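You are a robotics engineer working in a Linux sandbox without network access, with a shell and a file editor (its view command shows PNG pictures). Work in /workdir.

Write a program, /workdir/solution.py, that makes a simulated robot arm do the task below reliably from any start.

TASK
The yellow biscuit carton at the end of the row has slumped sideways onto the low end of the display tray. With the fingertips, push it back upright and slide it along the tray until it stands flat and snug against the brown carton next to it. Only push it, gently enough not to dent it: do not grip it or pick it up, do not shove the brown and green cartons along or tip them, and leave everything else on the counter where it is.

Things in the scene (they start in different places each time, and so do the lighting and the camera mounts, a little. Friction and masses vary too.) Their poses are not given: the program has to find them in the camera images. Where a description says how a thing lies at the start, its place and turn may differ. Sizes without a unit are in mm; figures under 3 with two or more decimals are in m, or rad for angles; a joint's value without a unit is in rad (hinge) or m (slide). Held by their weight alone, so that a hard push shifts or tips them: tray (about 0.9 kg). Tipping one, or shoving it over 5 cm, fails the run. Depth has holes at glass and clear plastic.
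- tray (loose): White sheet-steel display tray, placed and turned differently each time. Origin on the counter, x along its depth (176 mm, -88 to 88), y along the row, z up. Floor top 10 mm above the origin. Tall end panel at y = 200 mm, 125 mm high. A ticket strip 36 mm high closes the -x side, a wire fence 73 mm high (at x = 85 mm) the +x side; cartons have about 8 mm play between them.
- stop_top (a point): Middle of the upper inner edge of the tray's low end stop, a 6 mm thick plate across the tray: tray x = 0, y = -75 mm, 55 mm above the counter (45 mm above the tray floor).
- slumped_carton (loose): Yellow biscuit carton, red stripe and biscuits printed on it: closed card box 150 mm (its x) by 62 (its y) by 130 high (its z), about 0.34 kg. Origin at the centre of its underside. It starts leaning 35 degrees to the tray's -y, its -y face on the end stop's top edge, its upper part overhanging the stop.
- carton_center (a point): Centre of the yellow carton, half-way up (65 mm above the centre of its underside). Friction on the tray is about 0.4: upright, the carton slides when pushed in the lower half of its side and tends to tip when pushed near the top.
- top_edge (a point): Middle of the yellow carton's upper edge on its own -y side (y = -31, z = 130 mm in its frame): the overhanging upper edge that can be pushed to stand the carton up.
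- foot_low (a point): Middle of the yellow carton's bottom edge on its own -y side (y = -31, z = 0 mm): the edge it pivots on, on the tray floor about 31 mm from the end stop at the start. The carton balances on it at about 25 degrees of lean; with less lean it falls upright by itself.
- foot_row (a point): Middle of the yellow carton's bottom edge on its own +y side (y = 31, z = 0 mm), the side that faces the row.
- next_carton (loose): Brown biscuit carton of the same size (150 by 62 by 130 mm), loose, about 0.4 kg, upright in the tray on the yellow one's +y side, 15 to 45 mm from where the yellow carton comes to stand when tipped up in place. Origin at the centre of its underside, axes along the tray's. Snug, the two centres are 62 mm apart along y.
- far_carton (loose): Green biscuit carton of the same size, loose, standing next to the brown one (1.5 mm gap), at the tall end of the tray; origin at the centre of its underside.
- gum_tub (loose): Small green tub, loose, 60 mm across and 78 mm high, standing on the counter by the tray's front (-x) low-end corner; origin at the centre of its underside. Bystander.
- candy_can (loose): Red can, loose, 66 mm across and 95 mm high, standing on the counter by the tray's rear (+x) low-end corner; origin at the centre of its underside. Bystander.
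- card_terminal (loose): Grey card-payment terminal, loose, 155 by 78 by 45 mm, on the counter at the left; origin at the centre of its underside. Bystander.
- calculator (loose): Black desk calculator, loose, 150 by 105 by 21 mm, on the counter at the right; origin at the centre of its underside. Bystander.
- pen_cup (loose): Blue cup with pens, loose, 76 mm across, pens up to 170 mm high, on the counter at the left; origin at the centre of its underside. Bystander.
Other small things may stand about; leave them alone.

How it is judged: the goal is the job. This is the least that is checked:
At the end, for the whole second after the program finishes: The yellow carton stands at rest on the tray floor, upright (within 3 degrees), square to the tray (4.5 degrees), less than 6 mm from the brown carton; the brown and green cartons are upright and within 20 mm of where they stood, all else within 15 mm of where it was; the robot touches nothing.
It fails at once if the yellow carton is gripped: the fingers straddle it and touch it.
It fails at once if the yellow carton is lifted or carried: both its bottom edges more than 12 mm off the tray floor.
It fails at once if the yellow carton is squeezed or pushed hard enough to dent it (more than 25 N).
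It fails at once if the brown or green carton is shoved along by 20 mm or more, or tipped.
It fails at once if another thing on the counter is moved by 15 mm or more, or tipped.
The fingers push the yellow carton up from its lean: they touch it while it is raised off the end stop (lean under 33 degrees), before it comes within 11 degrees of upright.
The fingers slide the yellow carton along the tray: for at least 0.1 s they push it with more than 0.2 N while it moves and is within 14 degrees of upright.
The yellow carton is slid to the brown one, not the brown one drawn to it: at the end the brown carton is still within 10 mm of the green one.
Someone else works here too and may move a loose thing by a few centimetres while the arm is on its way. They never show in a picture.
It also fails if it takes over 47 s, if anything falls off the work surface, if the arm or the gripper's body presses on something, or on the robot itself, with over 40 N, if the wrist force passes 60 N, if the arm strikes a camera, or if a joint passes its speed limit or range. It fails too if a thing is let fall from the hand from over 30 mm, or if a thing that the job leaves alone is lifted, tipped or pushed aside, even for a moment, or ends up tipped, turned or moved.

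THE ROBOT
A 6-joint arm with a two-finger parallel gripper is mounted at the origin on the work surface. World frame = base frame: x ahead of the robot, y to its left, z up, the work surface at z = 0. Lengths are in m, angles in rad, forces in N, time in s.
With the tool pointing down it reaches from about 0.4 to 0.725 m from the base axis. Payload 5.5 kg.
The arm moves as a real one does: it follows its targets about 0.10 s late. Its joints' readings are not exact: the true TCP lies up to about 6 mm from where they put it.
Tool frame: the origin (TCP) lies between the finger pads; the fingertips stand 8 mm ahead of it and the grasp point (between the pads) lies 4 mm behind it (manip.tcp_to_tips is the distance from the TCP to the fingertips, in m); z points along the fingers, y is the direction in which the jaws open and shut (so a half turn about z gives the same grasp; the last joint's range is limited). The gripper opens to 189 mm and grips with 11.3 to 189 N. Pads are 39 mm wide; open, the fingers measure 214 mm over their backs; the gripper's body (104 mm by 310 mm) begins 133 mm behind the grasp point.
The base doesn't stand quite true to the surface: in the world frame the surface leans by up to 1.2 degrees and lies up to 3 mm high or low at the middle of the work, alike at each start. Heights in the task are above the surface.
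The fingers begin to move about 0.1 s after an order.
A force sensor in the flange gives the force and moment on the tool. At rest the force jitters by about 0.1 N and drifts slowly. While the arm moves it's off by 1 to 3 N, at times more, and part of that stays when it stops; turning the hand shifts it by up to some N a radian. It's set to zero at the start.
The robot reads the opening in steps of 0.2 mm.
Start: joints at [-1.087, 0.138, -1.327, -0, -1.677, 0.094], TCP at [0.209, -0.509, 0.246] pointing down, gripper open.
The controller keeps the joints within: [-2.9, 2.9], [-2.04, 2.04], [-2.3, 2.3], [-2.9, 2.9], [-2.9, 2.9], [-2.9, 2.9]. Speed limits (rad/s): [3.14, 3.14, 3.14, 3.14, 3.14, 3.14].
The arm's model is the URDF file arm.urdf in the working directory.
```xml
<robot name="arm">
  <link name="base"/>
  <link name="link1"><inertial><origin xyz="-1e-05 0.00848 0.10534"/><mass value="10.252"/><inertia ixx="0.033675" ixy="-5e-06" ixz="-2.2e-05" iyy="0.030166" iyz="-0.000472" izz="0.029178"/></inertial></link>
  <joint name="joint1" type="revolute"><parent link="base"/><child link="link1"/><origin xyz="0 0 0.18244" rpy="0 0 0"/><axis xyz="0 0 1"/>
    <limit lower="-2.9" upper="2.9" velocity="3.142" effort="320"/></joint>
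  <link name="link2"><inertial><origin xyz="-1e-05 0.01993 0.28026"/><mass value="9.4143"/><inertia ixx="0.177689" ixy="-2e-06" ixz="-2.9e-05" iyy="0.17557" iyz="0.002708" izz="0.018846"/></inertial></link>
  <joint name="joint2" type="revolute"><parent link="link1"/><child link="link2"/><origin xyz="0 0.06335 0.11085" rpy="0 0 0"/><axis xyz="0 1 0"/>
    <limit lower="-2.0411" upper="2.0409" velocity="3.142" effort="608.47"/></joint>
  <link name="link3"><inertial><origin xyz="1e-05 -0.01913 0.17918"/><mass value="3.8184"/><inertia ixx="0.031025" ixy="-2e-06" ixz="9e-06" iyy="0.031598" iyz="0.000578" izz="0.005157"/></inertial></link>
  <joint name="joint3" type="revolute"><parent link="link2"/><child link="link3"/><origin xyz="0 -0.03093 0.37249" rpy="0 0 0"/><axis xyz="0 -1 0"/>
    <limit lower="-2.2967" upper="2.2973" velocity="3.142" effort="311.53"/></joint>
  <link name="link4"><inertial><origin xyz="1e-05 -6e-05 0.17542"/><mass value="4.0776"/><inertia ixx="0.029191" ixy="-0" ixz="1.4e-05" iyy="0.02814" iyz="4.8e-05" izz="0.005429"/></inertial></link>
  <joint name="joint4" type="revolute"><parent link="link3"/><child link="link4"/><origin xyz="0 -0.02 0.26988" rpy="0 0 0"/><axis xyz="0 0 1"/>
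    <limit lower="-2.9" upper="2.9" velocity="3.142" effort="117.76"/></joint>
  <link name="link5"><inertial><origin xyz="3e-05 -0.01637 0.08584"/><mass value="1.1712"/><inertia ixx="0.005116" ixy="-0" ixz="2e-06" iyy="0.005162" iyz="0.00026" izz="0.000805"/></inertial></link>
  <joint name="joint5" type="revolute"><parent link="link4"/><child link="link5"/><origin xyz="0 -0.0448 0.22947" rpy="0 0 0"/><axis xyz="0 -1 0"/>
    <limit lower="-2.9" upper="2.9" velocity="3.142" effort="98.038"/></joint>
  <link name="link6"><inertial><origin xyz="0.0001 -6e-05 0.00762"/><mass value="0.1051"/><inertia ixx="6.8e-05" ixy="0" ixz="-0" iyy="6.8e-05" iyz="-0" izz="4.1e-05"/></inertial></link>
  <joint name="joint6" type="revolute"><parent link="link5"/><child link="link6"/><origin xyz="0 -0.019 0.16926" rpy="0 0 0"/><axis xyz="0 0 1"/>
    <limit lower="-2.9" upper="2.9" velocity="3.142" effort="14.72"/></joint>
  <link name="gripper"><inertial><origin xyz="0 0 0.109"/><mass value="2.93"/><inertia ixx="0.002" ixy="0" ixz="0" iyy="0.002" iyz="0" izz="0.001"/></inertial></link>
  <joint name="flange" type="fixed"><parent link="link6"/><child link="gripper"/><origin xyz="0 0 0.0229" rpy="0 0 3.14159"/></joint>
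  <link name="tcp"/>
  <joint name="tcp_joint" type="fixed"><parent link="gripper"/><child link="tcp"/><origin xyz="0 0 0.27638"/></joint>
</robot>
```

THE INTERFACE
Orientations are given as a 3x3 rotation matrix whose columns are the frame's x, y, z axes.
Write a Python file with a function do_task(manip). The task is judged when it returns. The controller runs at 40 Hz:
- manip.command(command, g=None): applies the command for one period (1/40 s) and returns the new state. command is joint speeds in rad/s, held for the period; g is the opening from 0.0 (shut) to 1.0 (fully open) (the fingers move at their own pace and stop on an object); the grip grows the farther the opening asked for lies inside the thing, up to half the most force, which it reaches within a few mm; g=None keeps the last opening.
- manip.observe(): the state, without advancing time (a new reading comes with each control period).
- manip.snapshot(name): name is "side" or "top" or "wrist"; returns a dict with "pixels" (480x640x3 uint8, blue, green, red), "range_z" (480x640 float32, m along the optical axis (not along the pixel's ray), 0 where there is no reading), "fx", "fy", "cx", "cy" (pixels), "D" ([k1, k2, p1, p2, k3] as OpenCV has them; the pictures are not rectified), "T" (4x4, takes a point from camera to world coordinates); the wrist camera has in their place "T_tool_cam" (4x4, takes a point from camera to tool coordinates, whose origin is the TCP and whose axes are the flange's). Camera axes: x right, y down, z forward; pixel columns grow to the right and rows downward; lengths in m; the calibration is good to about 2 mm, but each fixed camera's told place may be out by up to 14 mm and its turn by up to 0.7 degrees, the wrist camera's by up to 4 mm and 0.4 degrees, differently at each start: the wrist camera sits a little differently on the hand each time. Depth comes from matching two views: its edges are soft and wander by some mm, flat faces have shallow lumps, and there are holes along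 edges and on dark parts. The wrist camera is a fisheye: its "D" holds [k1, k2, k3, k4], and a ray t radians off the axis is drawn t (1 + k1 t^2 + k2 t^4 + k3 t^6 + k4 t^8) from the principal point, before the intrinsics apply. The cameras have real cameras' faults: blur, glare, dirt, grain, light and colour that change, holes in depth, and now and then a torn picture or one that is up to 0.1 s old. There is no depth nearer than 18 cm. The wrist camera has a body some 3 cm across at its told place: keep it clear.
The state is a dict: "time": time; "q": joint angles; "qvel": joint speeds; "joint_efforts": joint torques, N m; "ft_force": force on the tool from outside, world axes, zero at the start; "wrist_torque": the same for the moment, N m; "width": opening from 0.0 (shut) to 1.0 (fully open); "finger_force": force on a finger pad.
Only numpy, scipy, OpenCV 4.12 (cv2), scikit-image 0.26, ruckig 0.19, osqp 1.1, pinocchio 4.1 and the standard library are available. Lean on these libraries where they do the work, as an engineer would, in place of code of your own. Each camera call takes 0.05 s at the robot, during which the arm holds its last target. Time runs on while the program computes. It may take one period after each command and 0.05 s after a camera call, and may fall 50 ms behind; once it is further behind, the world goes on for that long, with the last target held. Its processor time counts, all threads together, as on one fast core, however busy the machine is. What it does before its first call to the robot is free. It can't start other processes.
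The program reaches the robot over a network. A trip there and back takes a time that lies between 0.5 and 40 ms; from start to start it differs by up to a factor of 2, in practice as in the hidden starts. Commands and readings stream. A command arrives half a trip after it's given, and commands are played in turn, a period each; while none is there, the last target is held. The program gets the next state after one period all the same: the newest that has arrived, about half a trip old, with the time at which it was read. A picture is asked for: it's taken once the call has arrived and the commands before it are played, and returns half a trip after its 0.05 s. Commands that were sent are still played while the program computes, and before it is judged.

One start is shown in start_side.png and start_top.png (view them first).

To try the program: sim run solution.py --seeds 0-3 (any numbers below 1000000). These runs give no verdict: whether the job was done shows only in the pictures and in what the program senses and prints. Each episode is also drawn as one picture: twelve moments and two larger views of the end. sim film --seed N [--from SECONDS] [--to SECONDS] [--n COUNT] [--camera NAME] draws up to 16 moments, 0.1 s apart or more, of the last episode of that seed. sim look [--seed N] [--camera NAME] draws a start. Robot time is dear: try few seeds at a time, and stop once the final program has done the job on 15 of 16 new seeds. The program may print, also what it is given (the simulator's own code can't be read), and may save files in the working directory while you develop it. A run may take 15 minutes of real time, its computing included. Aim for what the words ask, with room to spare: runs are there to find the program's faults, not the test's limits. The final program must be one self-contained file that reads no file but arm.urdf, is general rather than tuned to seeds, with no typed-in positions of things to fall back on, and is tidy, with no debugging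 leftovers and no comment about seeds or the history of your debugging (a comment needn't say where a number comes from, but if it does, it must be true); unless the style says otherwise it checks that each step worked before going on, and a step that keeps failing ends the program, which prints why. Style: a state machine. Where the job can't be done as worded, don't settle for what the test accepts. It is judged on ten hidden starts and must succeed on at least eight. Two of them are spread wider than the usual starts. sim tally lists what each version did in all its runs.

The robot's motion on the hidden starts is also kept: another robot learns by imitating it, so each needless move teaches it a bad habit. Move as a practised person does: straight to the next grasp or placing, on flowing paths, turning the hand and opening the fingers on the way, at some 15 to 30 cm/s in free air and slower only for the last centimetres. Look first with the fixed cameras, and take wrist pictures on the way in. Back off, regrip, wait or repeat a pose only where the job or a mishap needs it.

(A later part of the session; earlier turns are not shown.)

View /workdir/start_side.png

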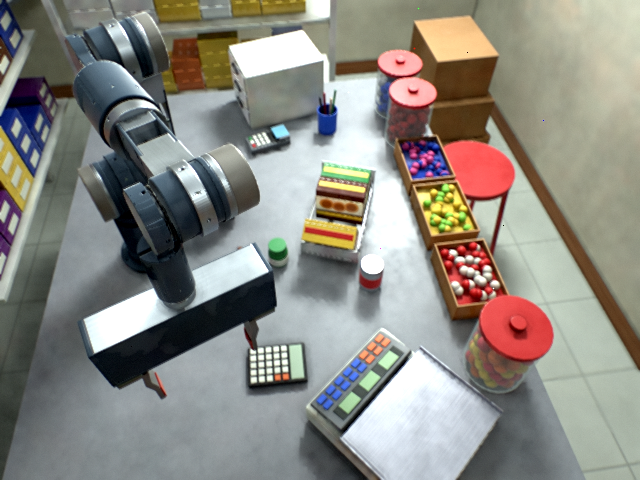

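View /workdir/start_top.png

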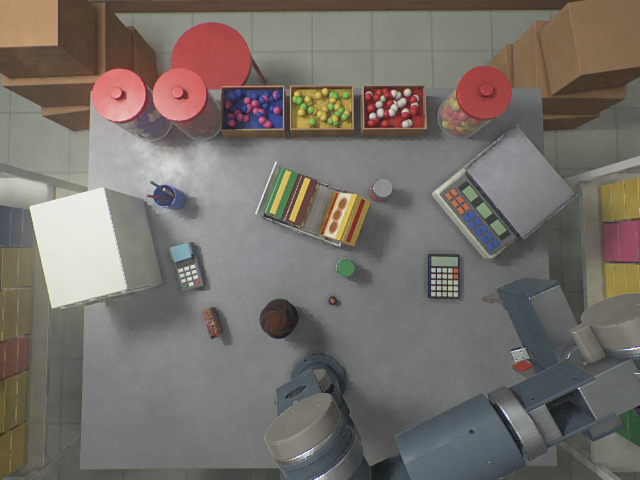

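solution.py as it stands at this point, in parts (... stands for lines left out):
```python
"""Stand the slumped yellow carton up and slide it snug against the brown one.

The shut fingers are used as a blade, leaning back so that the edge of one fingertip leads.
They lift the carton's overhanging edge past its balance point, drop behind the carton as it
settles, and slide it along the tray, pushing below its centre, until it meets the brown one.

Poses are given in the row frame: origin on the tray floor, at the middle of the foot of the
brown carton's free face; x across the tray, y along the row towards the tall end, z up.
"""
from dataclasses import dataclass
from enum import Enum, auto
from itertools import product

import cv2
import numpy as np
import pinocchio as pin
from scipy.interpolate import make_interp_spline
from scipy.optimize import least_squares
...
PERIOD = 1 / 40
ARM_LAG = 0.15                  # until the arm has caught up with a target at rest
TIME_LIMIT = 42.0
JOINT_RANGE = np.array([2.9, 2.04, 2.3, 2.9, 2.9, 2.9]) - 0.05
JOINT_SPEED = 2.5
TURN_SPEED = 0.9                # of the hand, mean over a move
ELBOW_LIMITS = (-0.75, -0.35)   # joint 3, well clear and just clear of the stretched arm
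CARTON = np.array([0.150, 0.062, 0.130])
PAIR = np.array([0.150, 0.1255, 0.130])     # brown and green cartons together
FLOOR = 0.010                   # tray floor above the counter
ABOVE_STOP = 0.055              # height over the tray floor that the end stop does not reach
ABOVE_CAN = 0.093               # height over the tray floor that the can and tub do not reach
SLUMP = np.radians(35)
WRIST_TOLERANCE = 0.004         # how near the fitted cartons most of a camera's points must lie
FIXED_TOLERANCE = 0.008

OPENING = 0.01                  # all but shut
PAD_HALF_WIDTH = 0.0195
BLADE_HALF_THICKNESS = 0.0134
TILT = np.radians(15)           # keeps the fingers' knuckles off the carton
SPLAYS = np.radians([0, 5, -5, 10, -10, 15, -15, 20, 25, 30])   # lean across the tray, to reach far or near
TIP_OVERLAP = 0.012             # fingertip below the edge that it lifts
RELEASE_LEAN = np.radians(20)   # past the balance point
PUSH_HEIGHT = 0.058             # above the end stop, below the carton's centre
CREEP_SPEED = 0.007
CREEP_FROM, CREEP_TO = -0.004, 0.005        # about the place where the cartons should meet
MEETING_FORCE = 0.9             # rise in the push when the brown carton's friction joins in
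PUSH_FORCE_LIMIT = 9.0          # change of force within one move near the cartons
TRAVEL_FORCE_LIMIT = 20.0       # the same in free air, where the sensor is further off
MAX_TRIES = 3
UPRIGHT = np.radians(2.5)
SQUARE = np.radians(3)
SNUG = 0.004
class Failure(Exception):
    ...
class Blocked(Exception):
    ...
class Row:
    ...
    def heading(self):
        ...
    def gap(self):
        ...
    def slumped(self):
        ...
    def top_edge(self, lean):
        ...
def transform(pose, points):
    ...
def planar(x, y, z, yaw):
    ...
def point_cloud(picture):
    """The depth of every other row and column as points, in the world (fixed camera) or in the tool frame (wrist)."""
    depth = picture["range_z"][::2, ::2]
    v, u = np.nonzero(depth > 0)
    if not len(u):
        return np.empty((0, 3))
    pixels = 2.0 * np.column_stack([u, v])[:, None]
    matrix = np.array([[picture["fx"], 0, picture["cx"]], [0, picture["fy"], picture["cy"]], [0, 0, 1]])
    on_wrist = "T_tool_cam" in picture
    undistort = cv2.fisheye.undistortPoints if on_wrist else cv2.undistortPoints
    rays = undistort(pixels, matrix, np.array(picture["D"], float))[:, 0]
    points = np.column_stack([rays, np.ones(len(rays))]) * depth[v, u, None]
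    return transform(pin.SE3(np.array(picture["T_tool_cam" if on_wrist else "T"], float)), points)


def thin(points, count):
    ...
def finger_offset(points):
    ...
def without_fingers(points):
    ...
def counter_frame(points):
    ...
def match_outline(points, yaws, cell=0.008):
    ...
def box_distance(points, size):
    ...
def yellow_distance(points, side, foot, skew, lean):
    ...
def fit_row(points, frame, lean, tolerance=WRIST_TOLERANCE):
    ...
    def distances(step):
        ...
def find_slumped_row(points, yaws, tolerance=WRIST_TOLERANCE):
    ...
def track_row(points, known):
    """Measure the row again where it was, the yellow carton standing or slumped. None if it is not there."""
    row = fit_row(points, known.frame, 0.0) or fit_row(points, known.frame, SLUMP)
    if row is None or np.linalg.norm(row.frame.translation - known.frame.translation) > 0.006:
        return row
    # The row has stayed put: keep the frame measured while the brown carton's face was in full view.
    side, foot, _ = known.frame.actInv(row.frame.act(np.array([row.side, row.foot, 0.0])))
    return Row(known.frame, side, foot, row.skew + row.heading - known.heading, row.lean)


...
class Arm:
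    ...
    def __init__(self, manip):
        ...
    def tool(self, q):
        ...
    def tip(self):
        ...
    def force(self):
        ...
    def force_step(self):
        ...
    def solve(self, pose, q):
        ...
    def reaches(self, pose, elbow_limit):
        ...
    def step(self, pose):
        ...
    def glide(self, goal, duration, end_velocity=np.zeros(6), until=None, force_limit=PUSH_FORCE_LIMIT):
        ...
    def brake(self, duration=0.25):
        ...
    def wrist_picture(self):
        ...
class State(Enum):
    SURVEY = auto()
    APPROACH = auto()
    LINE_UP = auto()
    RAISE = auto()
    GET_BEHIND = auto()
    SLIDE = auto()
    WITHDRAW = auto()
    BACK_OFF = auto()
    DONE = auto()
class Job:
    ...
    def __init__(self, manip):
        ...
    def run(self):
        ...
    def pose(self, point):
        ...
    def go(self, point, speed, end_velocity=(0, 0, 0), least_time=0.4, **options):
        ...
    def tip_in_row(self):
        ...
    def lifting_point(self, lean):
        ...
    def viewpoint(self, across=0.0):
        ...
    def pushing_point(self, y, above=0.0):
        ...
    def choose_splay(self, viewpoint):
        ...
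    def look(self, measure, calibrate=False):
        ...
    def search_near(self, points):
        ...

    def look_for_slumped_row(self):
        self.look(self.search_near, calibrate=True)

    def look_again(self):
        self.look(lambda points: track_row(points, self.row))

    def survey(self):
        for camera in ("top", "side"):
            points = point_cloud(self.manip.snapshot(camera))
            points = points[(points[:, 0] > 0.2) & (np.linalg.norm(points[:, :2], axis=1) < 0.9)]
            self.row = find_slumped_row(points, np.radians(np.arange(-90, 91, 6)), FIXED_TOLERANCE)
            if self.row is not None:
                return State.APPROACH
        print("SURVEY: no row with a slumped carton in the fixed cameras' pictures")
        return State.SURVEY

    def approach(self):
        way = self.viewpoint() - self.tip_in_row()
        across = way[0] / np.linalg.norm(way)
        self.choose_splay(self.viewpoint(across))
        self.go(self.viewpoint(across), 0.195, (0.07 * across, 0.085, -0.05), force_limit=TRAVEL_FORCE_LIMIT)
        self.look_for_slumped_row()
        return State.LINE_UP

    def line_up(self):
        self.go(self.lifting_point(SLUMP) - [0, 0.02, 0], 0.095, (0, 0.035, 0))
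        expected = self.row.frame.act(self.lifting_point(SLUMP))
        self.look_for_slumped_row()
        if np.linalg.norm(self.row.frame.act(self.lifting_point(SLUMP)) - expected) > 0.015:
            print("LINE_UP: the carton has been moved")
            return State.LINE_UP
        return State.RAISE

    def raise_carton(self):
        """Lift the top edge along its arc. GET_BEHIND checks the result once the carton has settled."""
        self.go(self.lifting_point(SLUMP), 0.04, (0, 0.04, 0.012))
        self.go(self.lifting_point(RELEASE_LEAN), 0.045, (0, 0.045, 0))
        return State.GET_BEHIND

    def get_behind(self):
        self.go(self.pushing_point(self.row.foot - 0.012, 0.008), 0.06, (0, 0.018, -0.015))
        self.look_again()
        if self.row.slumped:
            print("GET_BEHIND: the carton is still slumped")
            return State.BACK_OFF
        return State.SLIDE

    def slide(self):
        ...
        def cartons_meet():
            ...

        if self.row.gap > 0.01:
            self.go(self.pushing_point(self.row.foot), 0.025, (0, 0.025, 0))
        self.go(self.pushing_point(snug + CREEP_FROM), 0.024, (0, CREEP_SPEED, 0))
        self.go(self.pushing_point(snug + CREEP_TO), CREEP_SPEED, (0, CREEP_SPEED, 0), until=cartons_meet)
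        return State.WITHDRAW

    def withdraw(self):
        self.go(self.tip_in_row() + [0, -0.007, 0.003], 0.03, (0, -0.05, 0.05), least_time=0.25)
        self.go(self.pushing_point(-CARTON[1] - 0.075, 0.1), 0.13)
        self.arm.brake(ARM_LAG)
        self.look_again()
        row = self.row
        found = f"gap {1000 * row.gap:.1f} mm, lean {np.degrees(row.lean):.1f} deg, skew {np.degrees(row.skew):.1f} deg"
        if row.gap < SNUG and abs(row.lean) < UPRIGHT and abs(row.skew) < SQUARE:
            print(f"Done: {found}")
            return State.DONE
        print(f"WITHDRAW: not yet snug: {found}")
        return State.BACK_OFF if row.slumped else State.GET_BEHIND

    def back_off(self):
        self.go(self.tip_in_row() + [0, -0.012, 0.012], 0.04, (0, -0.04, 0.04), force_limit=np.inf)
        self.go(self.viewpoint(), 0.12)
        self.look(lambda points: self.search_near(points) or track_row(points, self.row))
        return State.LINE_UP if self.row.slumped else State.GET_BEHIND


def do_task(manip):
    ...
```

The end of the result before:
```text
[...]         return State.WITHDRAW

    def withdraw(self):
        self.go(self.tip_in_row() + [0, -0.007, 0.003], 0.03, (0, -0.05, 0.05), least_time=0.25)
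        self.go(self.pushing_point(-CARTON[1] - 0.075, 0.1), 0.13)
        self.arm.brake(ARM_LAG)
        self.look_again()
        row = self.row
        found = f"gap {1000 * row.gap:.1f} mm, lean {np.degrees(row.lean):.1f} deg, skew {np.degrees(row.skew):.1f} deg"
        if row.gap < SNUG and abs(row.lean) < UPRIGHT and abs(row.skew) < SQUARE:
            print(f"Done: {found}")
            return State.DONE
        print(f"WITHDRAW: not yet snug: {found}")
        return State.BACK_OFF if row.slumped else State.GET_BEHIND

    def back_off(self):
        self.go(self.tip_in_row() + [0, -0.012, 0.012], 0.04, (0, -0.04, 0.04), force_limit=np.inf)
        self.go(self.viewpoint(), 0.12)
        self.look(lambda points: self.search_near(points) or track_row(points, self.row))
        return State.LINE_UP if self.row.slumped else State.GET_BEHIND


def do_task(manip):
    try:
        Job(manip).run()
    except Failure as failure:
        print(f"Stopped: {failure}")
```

```bash
cd /workdir; python - <<'E'
s=open('solution.py').read()
def R(a,b):
    global s
    assert a in s,a
    s=s.replace(a,b)
R("np.linalg.norm(row.frame.translation - known.frame.translation) > 0.006:","(np.abs(known.frame.actInv(row.frame.translation)) > STAYED_PUT).any():")
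R("FIXED_TOLERANCE = 0.008\n","FIXED_TOLERANCE = 0.008\nSTAYED_PUT = np.array([0.010, 0.006, 0.010])    # a smaller shift of the row between pictures is noise\n")
R("Poses are given in the row frame","Waypoints are given in the row frame")
R("(across), 0.195,","(across), 0.185,")
R('''    def survey(self):
''','''    def survey(self):
        """Find the row with a fixed camera."""
''')
R('''    def approach(self):
''','''    def approach(self):
        """Travel to the tray, turning the hand and shutting the fingers, and find the row from the wrist."""
''')
R('''    def line_up(self):
''','''    def line_up(self):
        """Come down behind the overhanging edge and check that it is still there."""
''')
R('''    def get_behind(self):
''','''    def get_behind(self):
        """Drop to pushing height over the end stop and check that the carton stands."""
''')
R('''    def withdraw(self):
''','''    def withdraw(self):
        """Leave the carton and check that it stands upright, square and snug."""
''')
R('''    def back_off(self):
''','''    def back_off(self):
        """After a mishap, get clear and go on from whatever a new picture shows."""
''')
R('''"""The depth of every other row and column as points, in the world (fixed camera) or in the tool frame (wrist)."""''','''"""Every other row and column as points: in the world, or for the wrist camera in the tool frame."""''')
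open('solution.py','w').write(s)
E
sim run solution.py --seeds 100-103
```

```text
seed 100: ran (10.22 s)
  peaks (forces smoothed over 0.04 s; joint_speed as a share of its limit): {'wrist_N': 2.64, 'joint_speed': 0.13}
  printed:
    Done: gap -0.3 mm, lean -0.2 deg, skew -0.0 deg
seed 101: ran (10.45 s)
  peaks (forces smoothed over 0.04 s; joint_speed as a share of its limit): {'wrist_N': 3.21, 'joint_speed': 0.24}
  printed:
    Done: gap -1.0 mm, lean -0.2 deg, skew 0.5 deg
seed 102: ran (9.65 s)
  peaks (forces smoothed over 0.04 s; joint_speed as a share of its limit): {'wrist_N': 3.21, 'joint_speed': 0.29}
  printed:
    Done: gap -0.6 mm, lean -0.1 deg, skew 0.5 deg
seed 103: ran (10.87 s)
  peaks (forces smoothed over 0.04 s; joint_speed as a share of its limit): {'wrist_N': 3.2, 'joint_speed': 0.21}
  printed:
    Done: gap -0.9 mm, lean -0.2 deg, skew 0.6 deg
seed 100 drawn, picture: /workdir/pics/film_23_100.png
seed 101 drawn, picture: /workdir/pics/film_23_101.png
seed 102 drawn, picture: /workdir/pics/film_23_102.png
seed 103 drawn, picture: /workdir/pics/film_23_103.png
4 run
```

View /workdir/pics/film_23_102.png

```bash
cd /workdir; sim run solution.py --seeds 104-107; sim look --seed 100 --camera top; sim film --seed 100 --from 0 --to 10.2 --n 2 --camera top; python -c "
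import cv2,glob,os
for f in sorted(glob.glob('pics/*'),key=os.path.getmtime)[-3:]: print(f,cv2.imread(f).shape)"
```

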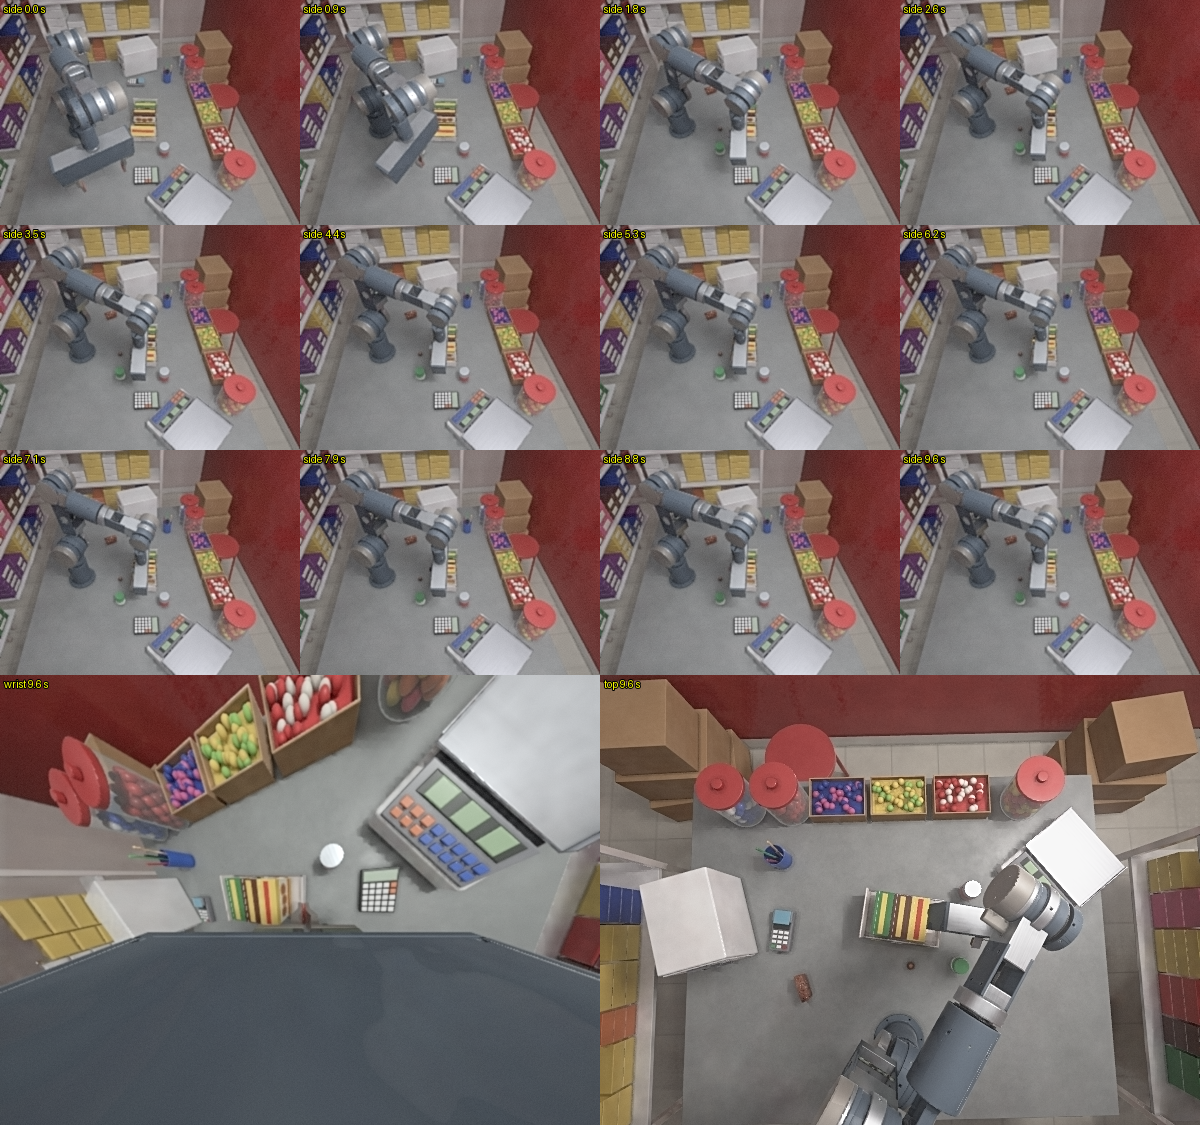

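```text
seed 104: ran (10.94 s)
  peaks (forces smoothed over 0.04 s; joint_speed as a share of its limit): {'wrist_N': 2.59, 'joint_speed': 0.13}
  printed:
    Done: gap -0.4 mm, lean -0.3 deg, skew 0.3 deg
seed 105: ran (11.37 s)
  peaks (forces smoothed over 0.04 s; joint_speed as a share of its limit): {'wrist_N': 4.11, 'joint_speed': 0.16}
  printed:
    Done: gap -0.7 mm, lean -0.2 deg, skew -0.2 deg
seed 106: ran (10.49 s)
  peaks (forces smoothed over 0.04 s; joint_speed as a share of its limit): {'wrist_N': 2.71, 'joint_speed': 0.15}
  printed:
    Done: gap -0.8 mm, lean -0.1 deg, skew -0.1 deg
seed 107: ran (10.92 s)
  peaks (forces smoothed over 0.04 s; joint_speed as a share of its limit): {'wrist_N': 3.57, 'joint_speed': 0.3}
  printed:
    Done: gap -1.2 mm, lean -0.3 deg, skew 0.4 deg
seed 104 drawn, picture: /workdir/pics/film_27_104.png
seed 105 drawn, picture: /workdir/pics/film_27_105.png
seed 106 drawn, picture: /workdir/pics/film_27_106.png
seed 107 drawn, picture: /workdir/pics/film_27_107.png
4 run
picture: /workdir/pics/look_1.png
picture: /workdir/pics/part_1_100.png
pics/film_27_107.png (1125, 1200, 3)
pics/look_1.png (480, 640, 3)
pics/part_1_100.png (450, 1200, 3)
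```

```bash
cd /workdir; sim run solution.py --seeds 108-111 | grep -v drawn; sim run solution.py --seeds 112-115 | grep -v drawn
cat > dev/ba2.py <<'E'
import cv2,glob,subprocess,numpy as np
out=[]
for s in range(100,116):
    f=subprocess.run(['sim','look','--seed',str(s),'--camera','top'],capture_output=True,text=True).stdout.split()[-1]
    a=cv2.resize(cv2.imread(f),(600,450),interpolation=cv2.INTER_AREA); F=cv2.imread(glob.glob(f'pics/film_*_{s}.png')[-1]); b=F[675:,600:]
    sa,sb=F[:225,:300],F[450:675,900:]
    g=lambda im:cv2.equalizeHist(cv2.cvtColor(im[130:330,140:460],cv2.COLOR_BGR2GRAY))
    h=lambda im:cv2.resize(cv2.cvtColor(im[65:195,100:230],cv2.COLOR_BGR2GRAY),(200,200),interpolation=cv2.INTER_CUBIC)
    im=np.hstack([np.dstack([g(b),g(b),g(a)]),np.dstack([h(sb),h(sb),h(sa)]),cv2.resize(F[805:935,190:385],(300,200),interpolation=cv2.INTER_CUBIC)]).copy(); cv2.putText(im,str(s),(5,25),0,.8,(0,255,255),2); out.append(im)
for n in (0,1): cv2.imwrite(f'data/f{n}.png',cv2.resize(np.vstack([np.hstack(out[i:i+2]) for i in range(8*n,8*n+8,2)]),None,fx=1.2,fy=1.2))
E
python dev/ba2.py
```

View /workdir/data/f0.png

View /workdir/data/f1.png

```text
seed 108: ran (10.67 s)
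  peaks (forces smoothed over 0.04 s; joint_speed as a share of its limit): {'wrist_N': 2.75, 'joint_speed': 0.17}
  printed:
    Done: gap 0.1 mm, lean -0.2 deg, skew 0.4 deg
seed 109: ran (11.58 s)
  peaks (forces smoothed over 0.04 s; joint_speed as a share of its limit): {'wrist_N': 2.57, 'joint_speed': 0.15}
  printed:
    Done: gap -0.3 mm, lean -0.3 deg, skew -0.1 deg
seed 110: ran (11.02 s)
  peaks (forces smoothed over 0.04 s; joint_speed as a share of its limit): {'wrist_N': 2.85, 'joint_speed': 0.15}
  printed:
    Done: gap 0.1 mm, lean -0.4 deg, skew 0.3 deg
seed 111: ran (10.68 s)
  peaks (forces smoothed over 0.04 s; joint_speed as a share of its limit): {'wrist_N': 3.66, 'joint_speed': 0.25}
  printed:
    Done: gap -1.1 mm, lean -0.0 deg, skew 0.1 deg
4 run
seed 112: ran (11.91 s)
  peaks (forces smoothed over 0.04 s; joint_speed as a share of its limit): {'wrist_N': 3.39, 'joint_speed': 0.17}
  printed:
    Done: gap -0.6 mm, lean -0.4 deg, skew -0.1 deg
seed 113: ran (10.6 s)
  peaks (forces smoothed over 0.04 s; joint_speed as a share of its limit): {'wrist_N': 4.11, 'joint_speed': 0.37}
  printed:
    Done: gap -1.1 mm, lean -0.2 deg, skew 0.0 deg
seed 114: ran (9.79 s)
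  peaks (forces smoothed over 0.04 s; joint_speed as a share of its limit): {'wrist_N': 3.37, 'joint_speed': 0.3}
  printed:
    Done: gap -0.8 mm, lean -0.1 deg, skew 0.3 deg
seed 115: ran (10.82 s)
  peaks (forces smoothed over 0.04 s; joint_speed as a share of its limit): {'wrist_N': 3.63, 'joint_speed': 0.25}
  printed:
    Done: gap -0.9 mm, lean -0.3 deg, skew 0.6 deg
4 run
```

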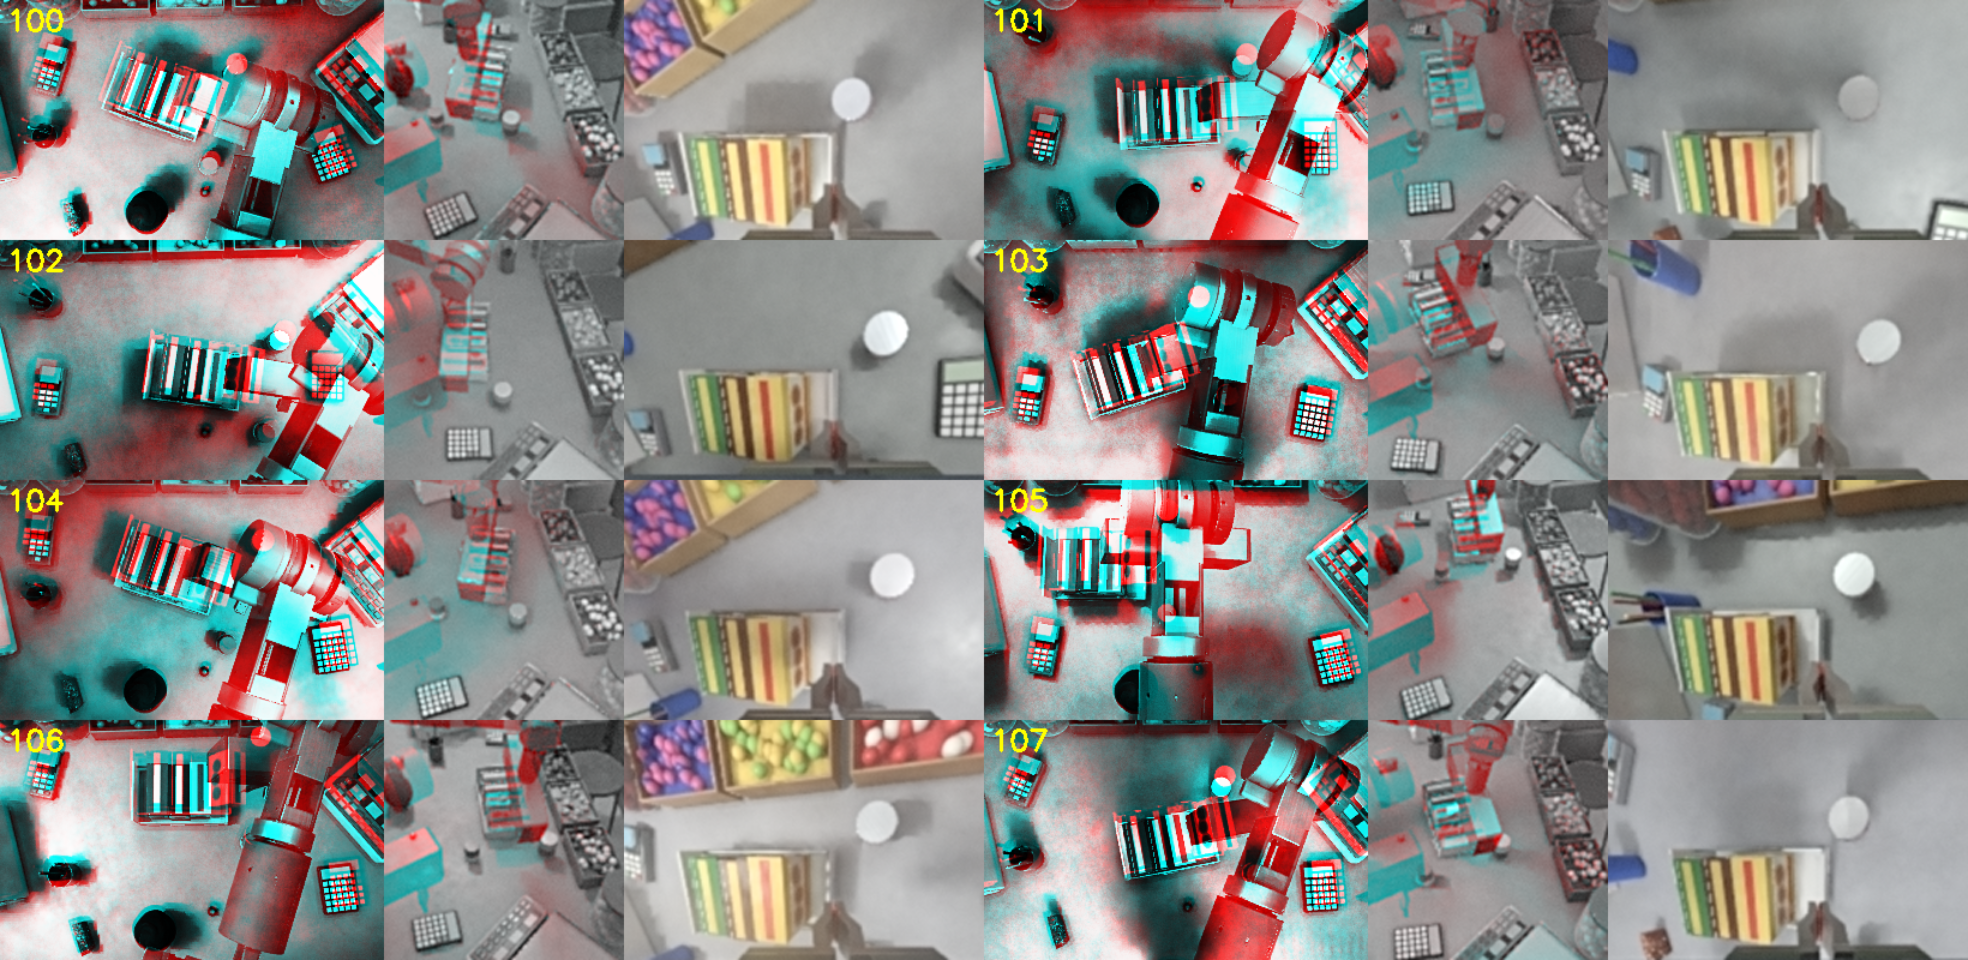

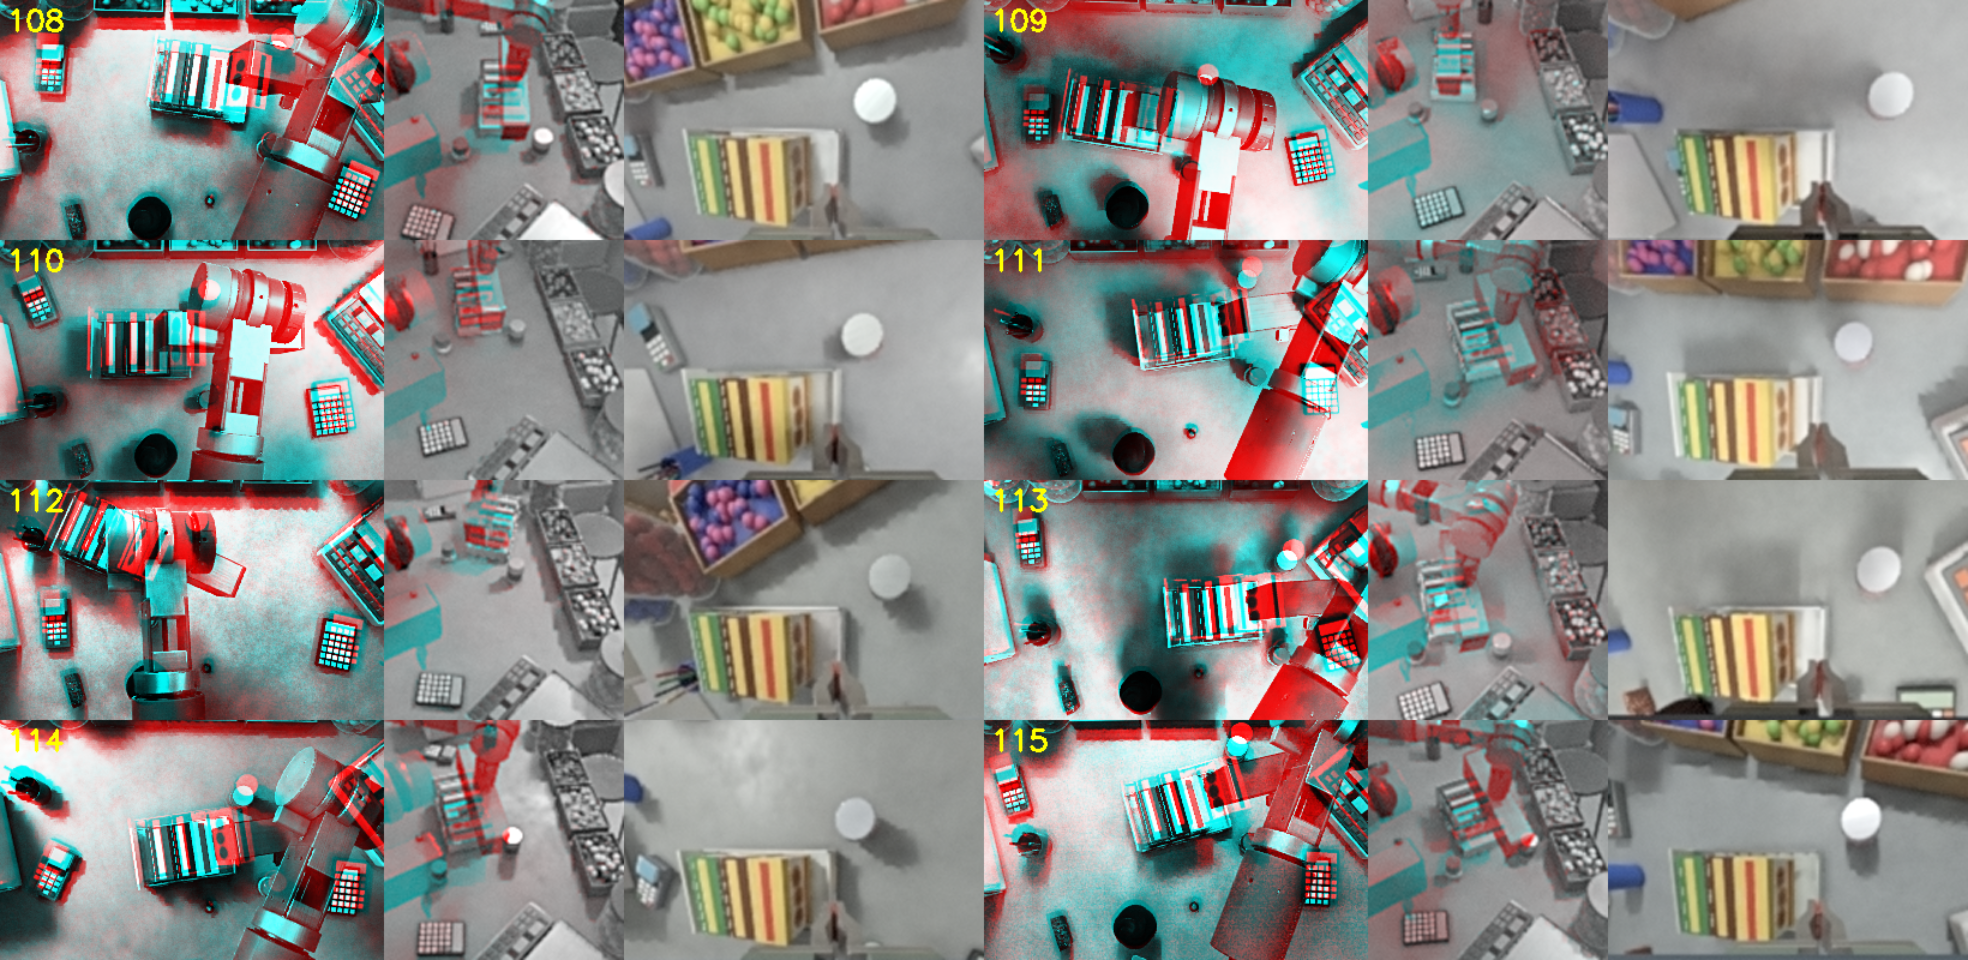

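```bash
cd /workdir; cat > dev/ba3.py <<'E'
import cv2,subprocess,numpy as np
out=[]
for s in range(100,116):
    f=subprocess.run(['sim','film','--seed',str(s),'--n','2','--camera','top'],capture_output=True,text=True).stdout.split()[-1]
    F=cv2.imread(f); a,b=F[:,:600],F[:,600:]
    g=lambda im:cv2.cvtColor(im[120:340,140:460],cv2.COLOR_BGR2GRAY)
    im=cv2.resize(np.dstack([g(b),g(b),g(a)]),None,fx=1.5,fy=1.5,interpolation=cv2.INTER_CUBIC); cv2.putText(im,str(s),(5,25),0,.8,(0,255,255),2); out.append(im)
cv2.imwrite('data/f0.png',np.vstack([np.hstack(out[i:i+4]) for i in range(0,16,4)]))
E
python dev/ba3.py; sim tally | tail -20; grep -n -i -E 'seed|debug|pickle|open\(' solution.py; rm -rf __pycache__
```

View /workdir/data/f0.png

```text
version 1, dev/cap.py: 4 runs, on seeds 0-3; peak wrist force 0 N, highest fall 0 mm, largest shift of a thing to be left alone 0 mm
version 2, dev/fing.py: 1 runs, on seeds 0; peak wrist force 2 N, highest fall 0 mm, largest shift of a thing to be left alone 0 mm
version 3, dev/exp1.py: 3 runs, on seeds 0-1,4; peak wrist force 5 N, highest fall 0 mm, largest shift of a thing to be left alone 0 mm
version 4, dev/try.py: 3 runs, on seeds 0-1,4; peak wrist force 5 N, highest fall 1 mm, largest shift of a thing to be left alone 4 mm
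version 5, dev/try.py: 4 runs, on seeds 2-3,5-6; peak wrist force 4 N, highest fall 1 mm, largest shift of a thing to be left alone 1 mm
version 6, dev/try1.py: 1 runs, on seeds 7; peak wrist force 3 N, highest fall 1 mm, largest shift of a thing to be left alone 1 mm
version 7, dev/try2.py: 1 runs, on seeds 8; peak wrist force 3 N, highest fall 0 mm, largest shift of a thing to be left alone 1 mm
version 8, dev/try1.py: 1 runs, on seeds 4; peak wrist force 3 N, highest fall 1 mm, largest shift of a thing to be left alone 1 mm
version 9, dev/try2.py: 1 runs, on seeds 6; peak wrist force 3 N, highest fall 1 mm, largest shift of a thing to be left alone 1 mm
version 10, solution.py as it stands: 16 runs, on seeds 100-115; peak wrist force 4 N, highest fall 1 mm, largest shift of a thing to be left alone 1 mm
```

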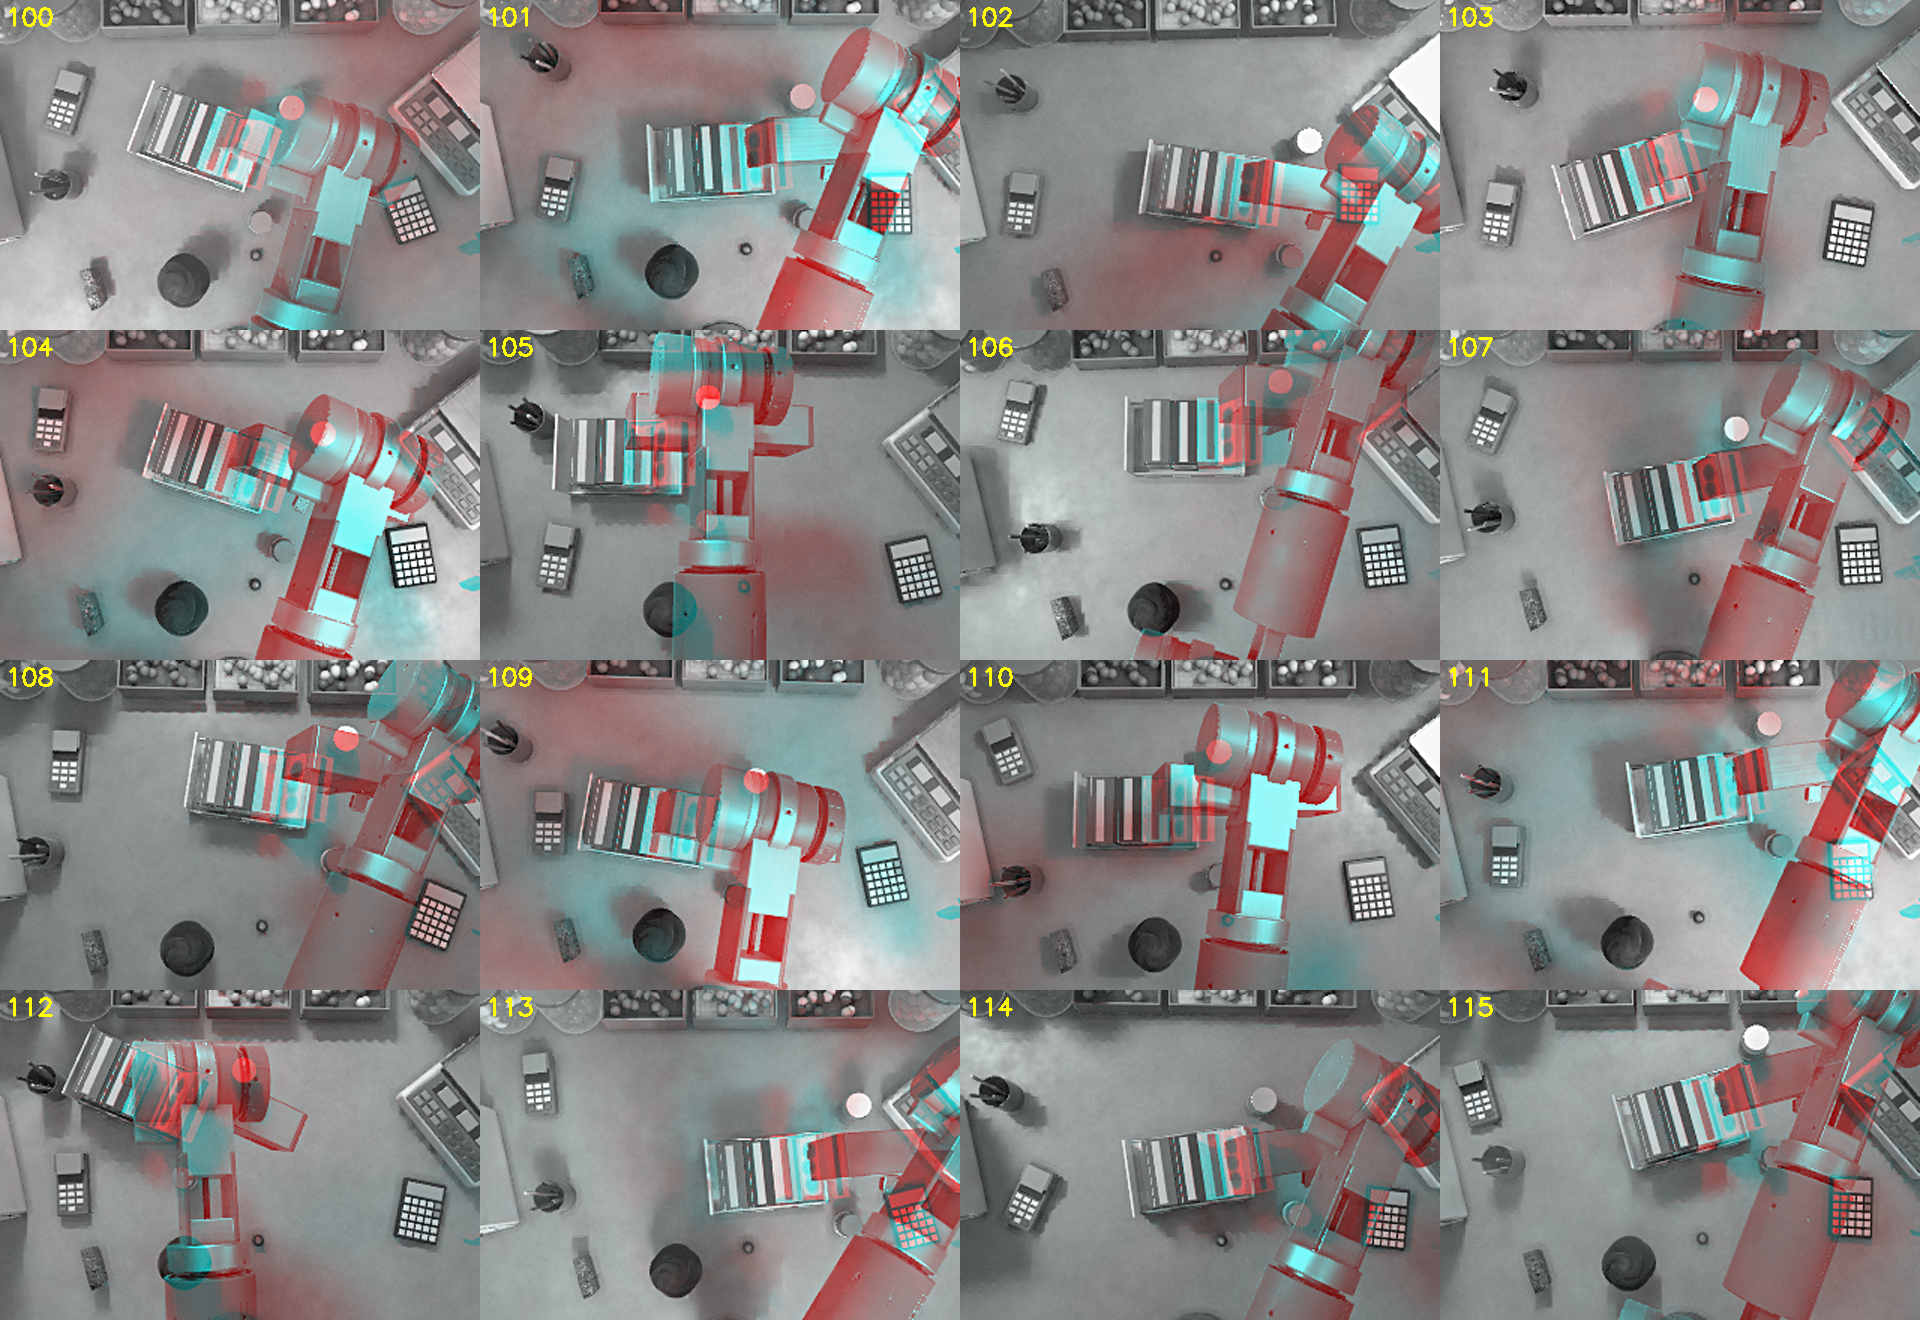

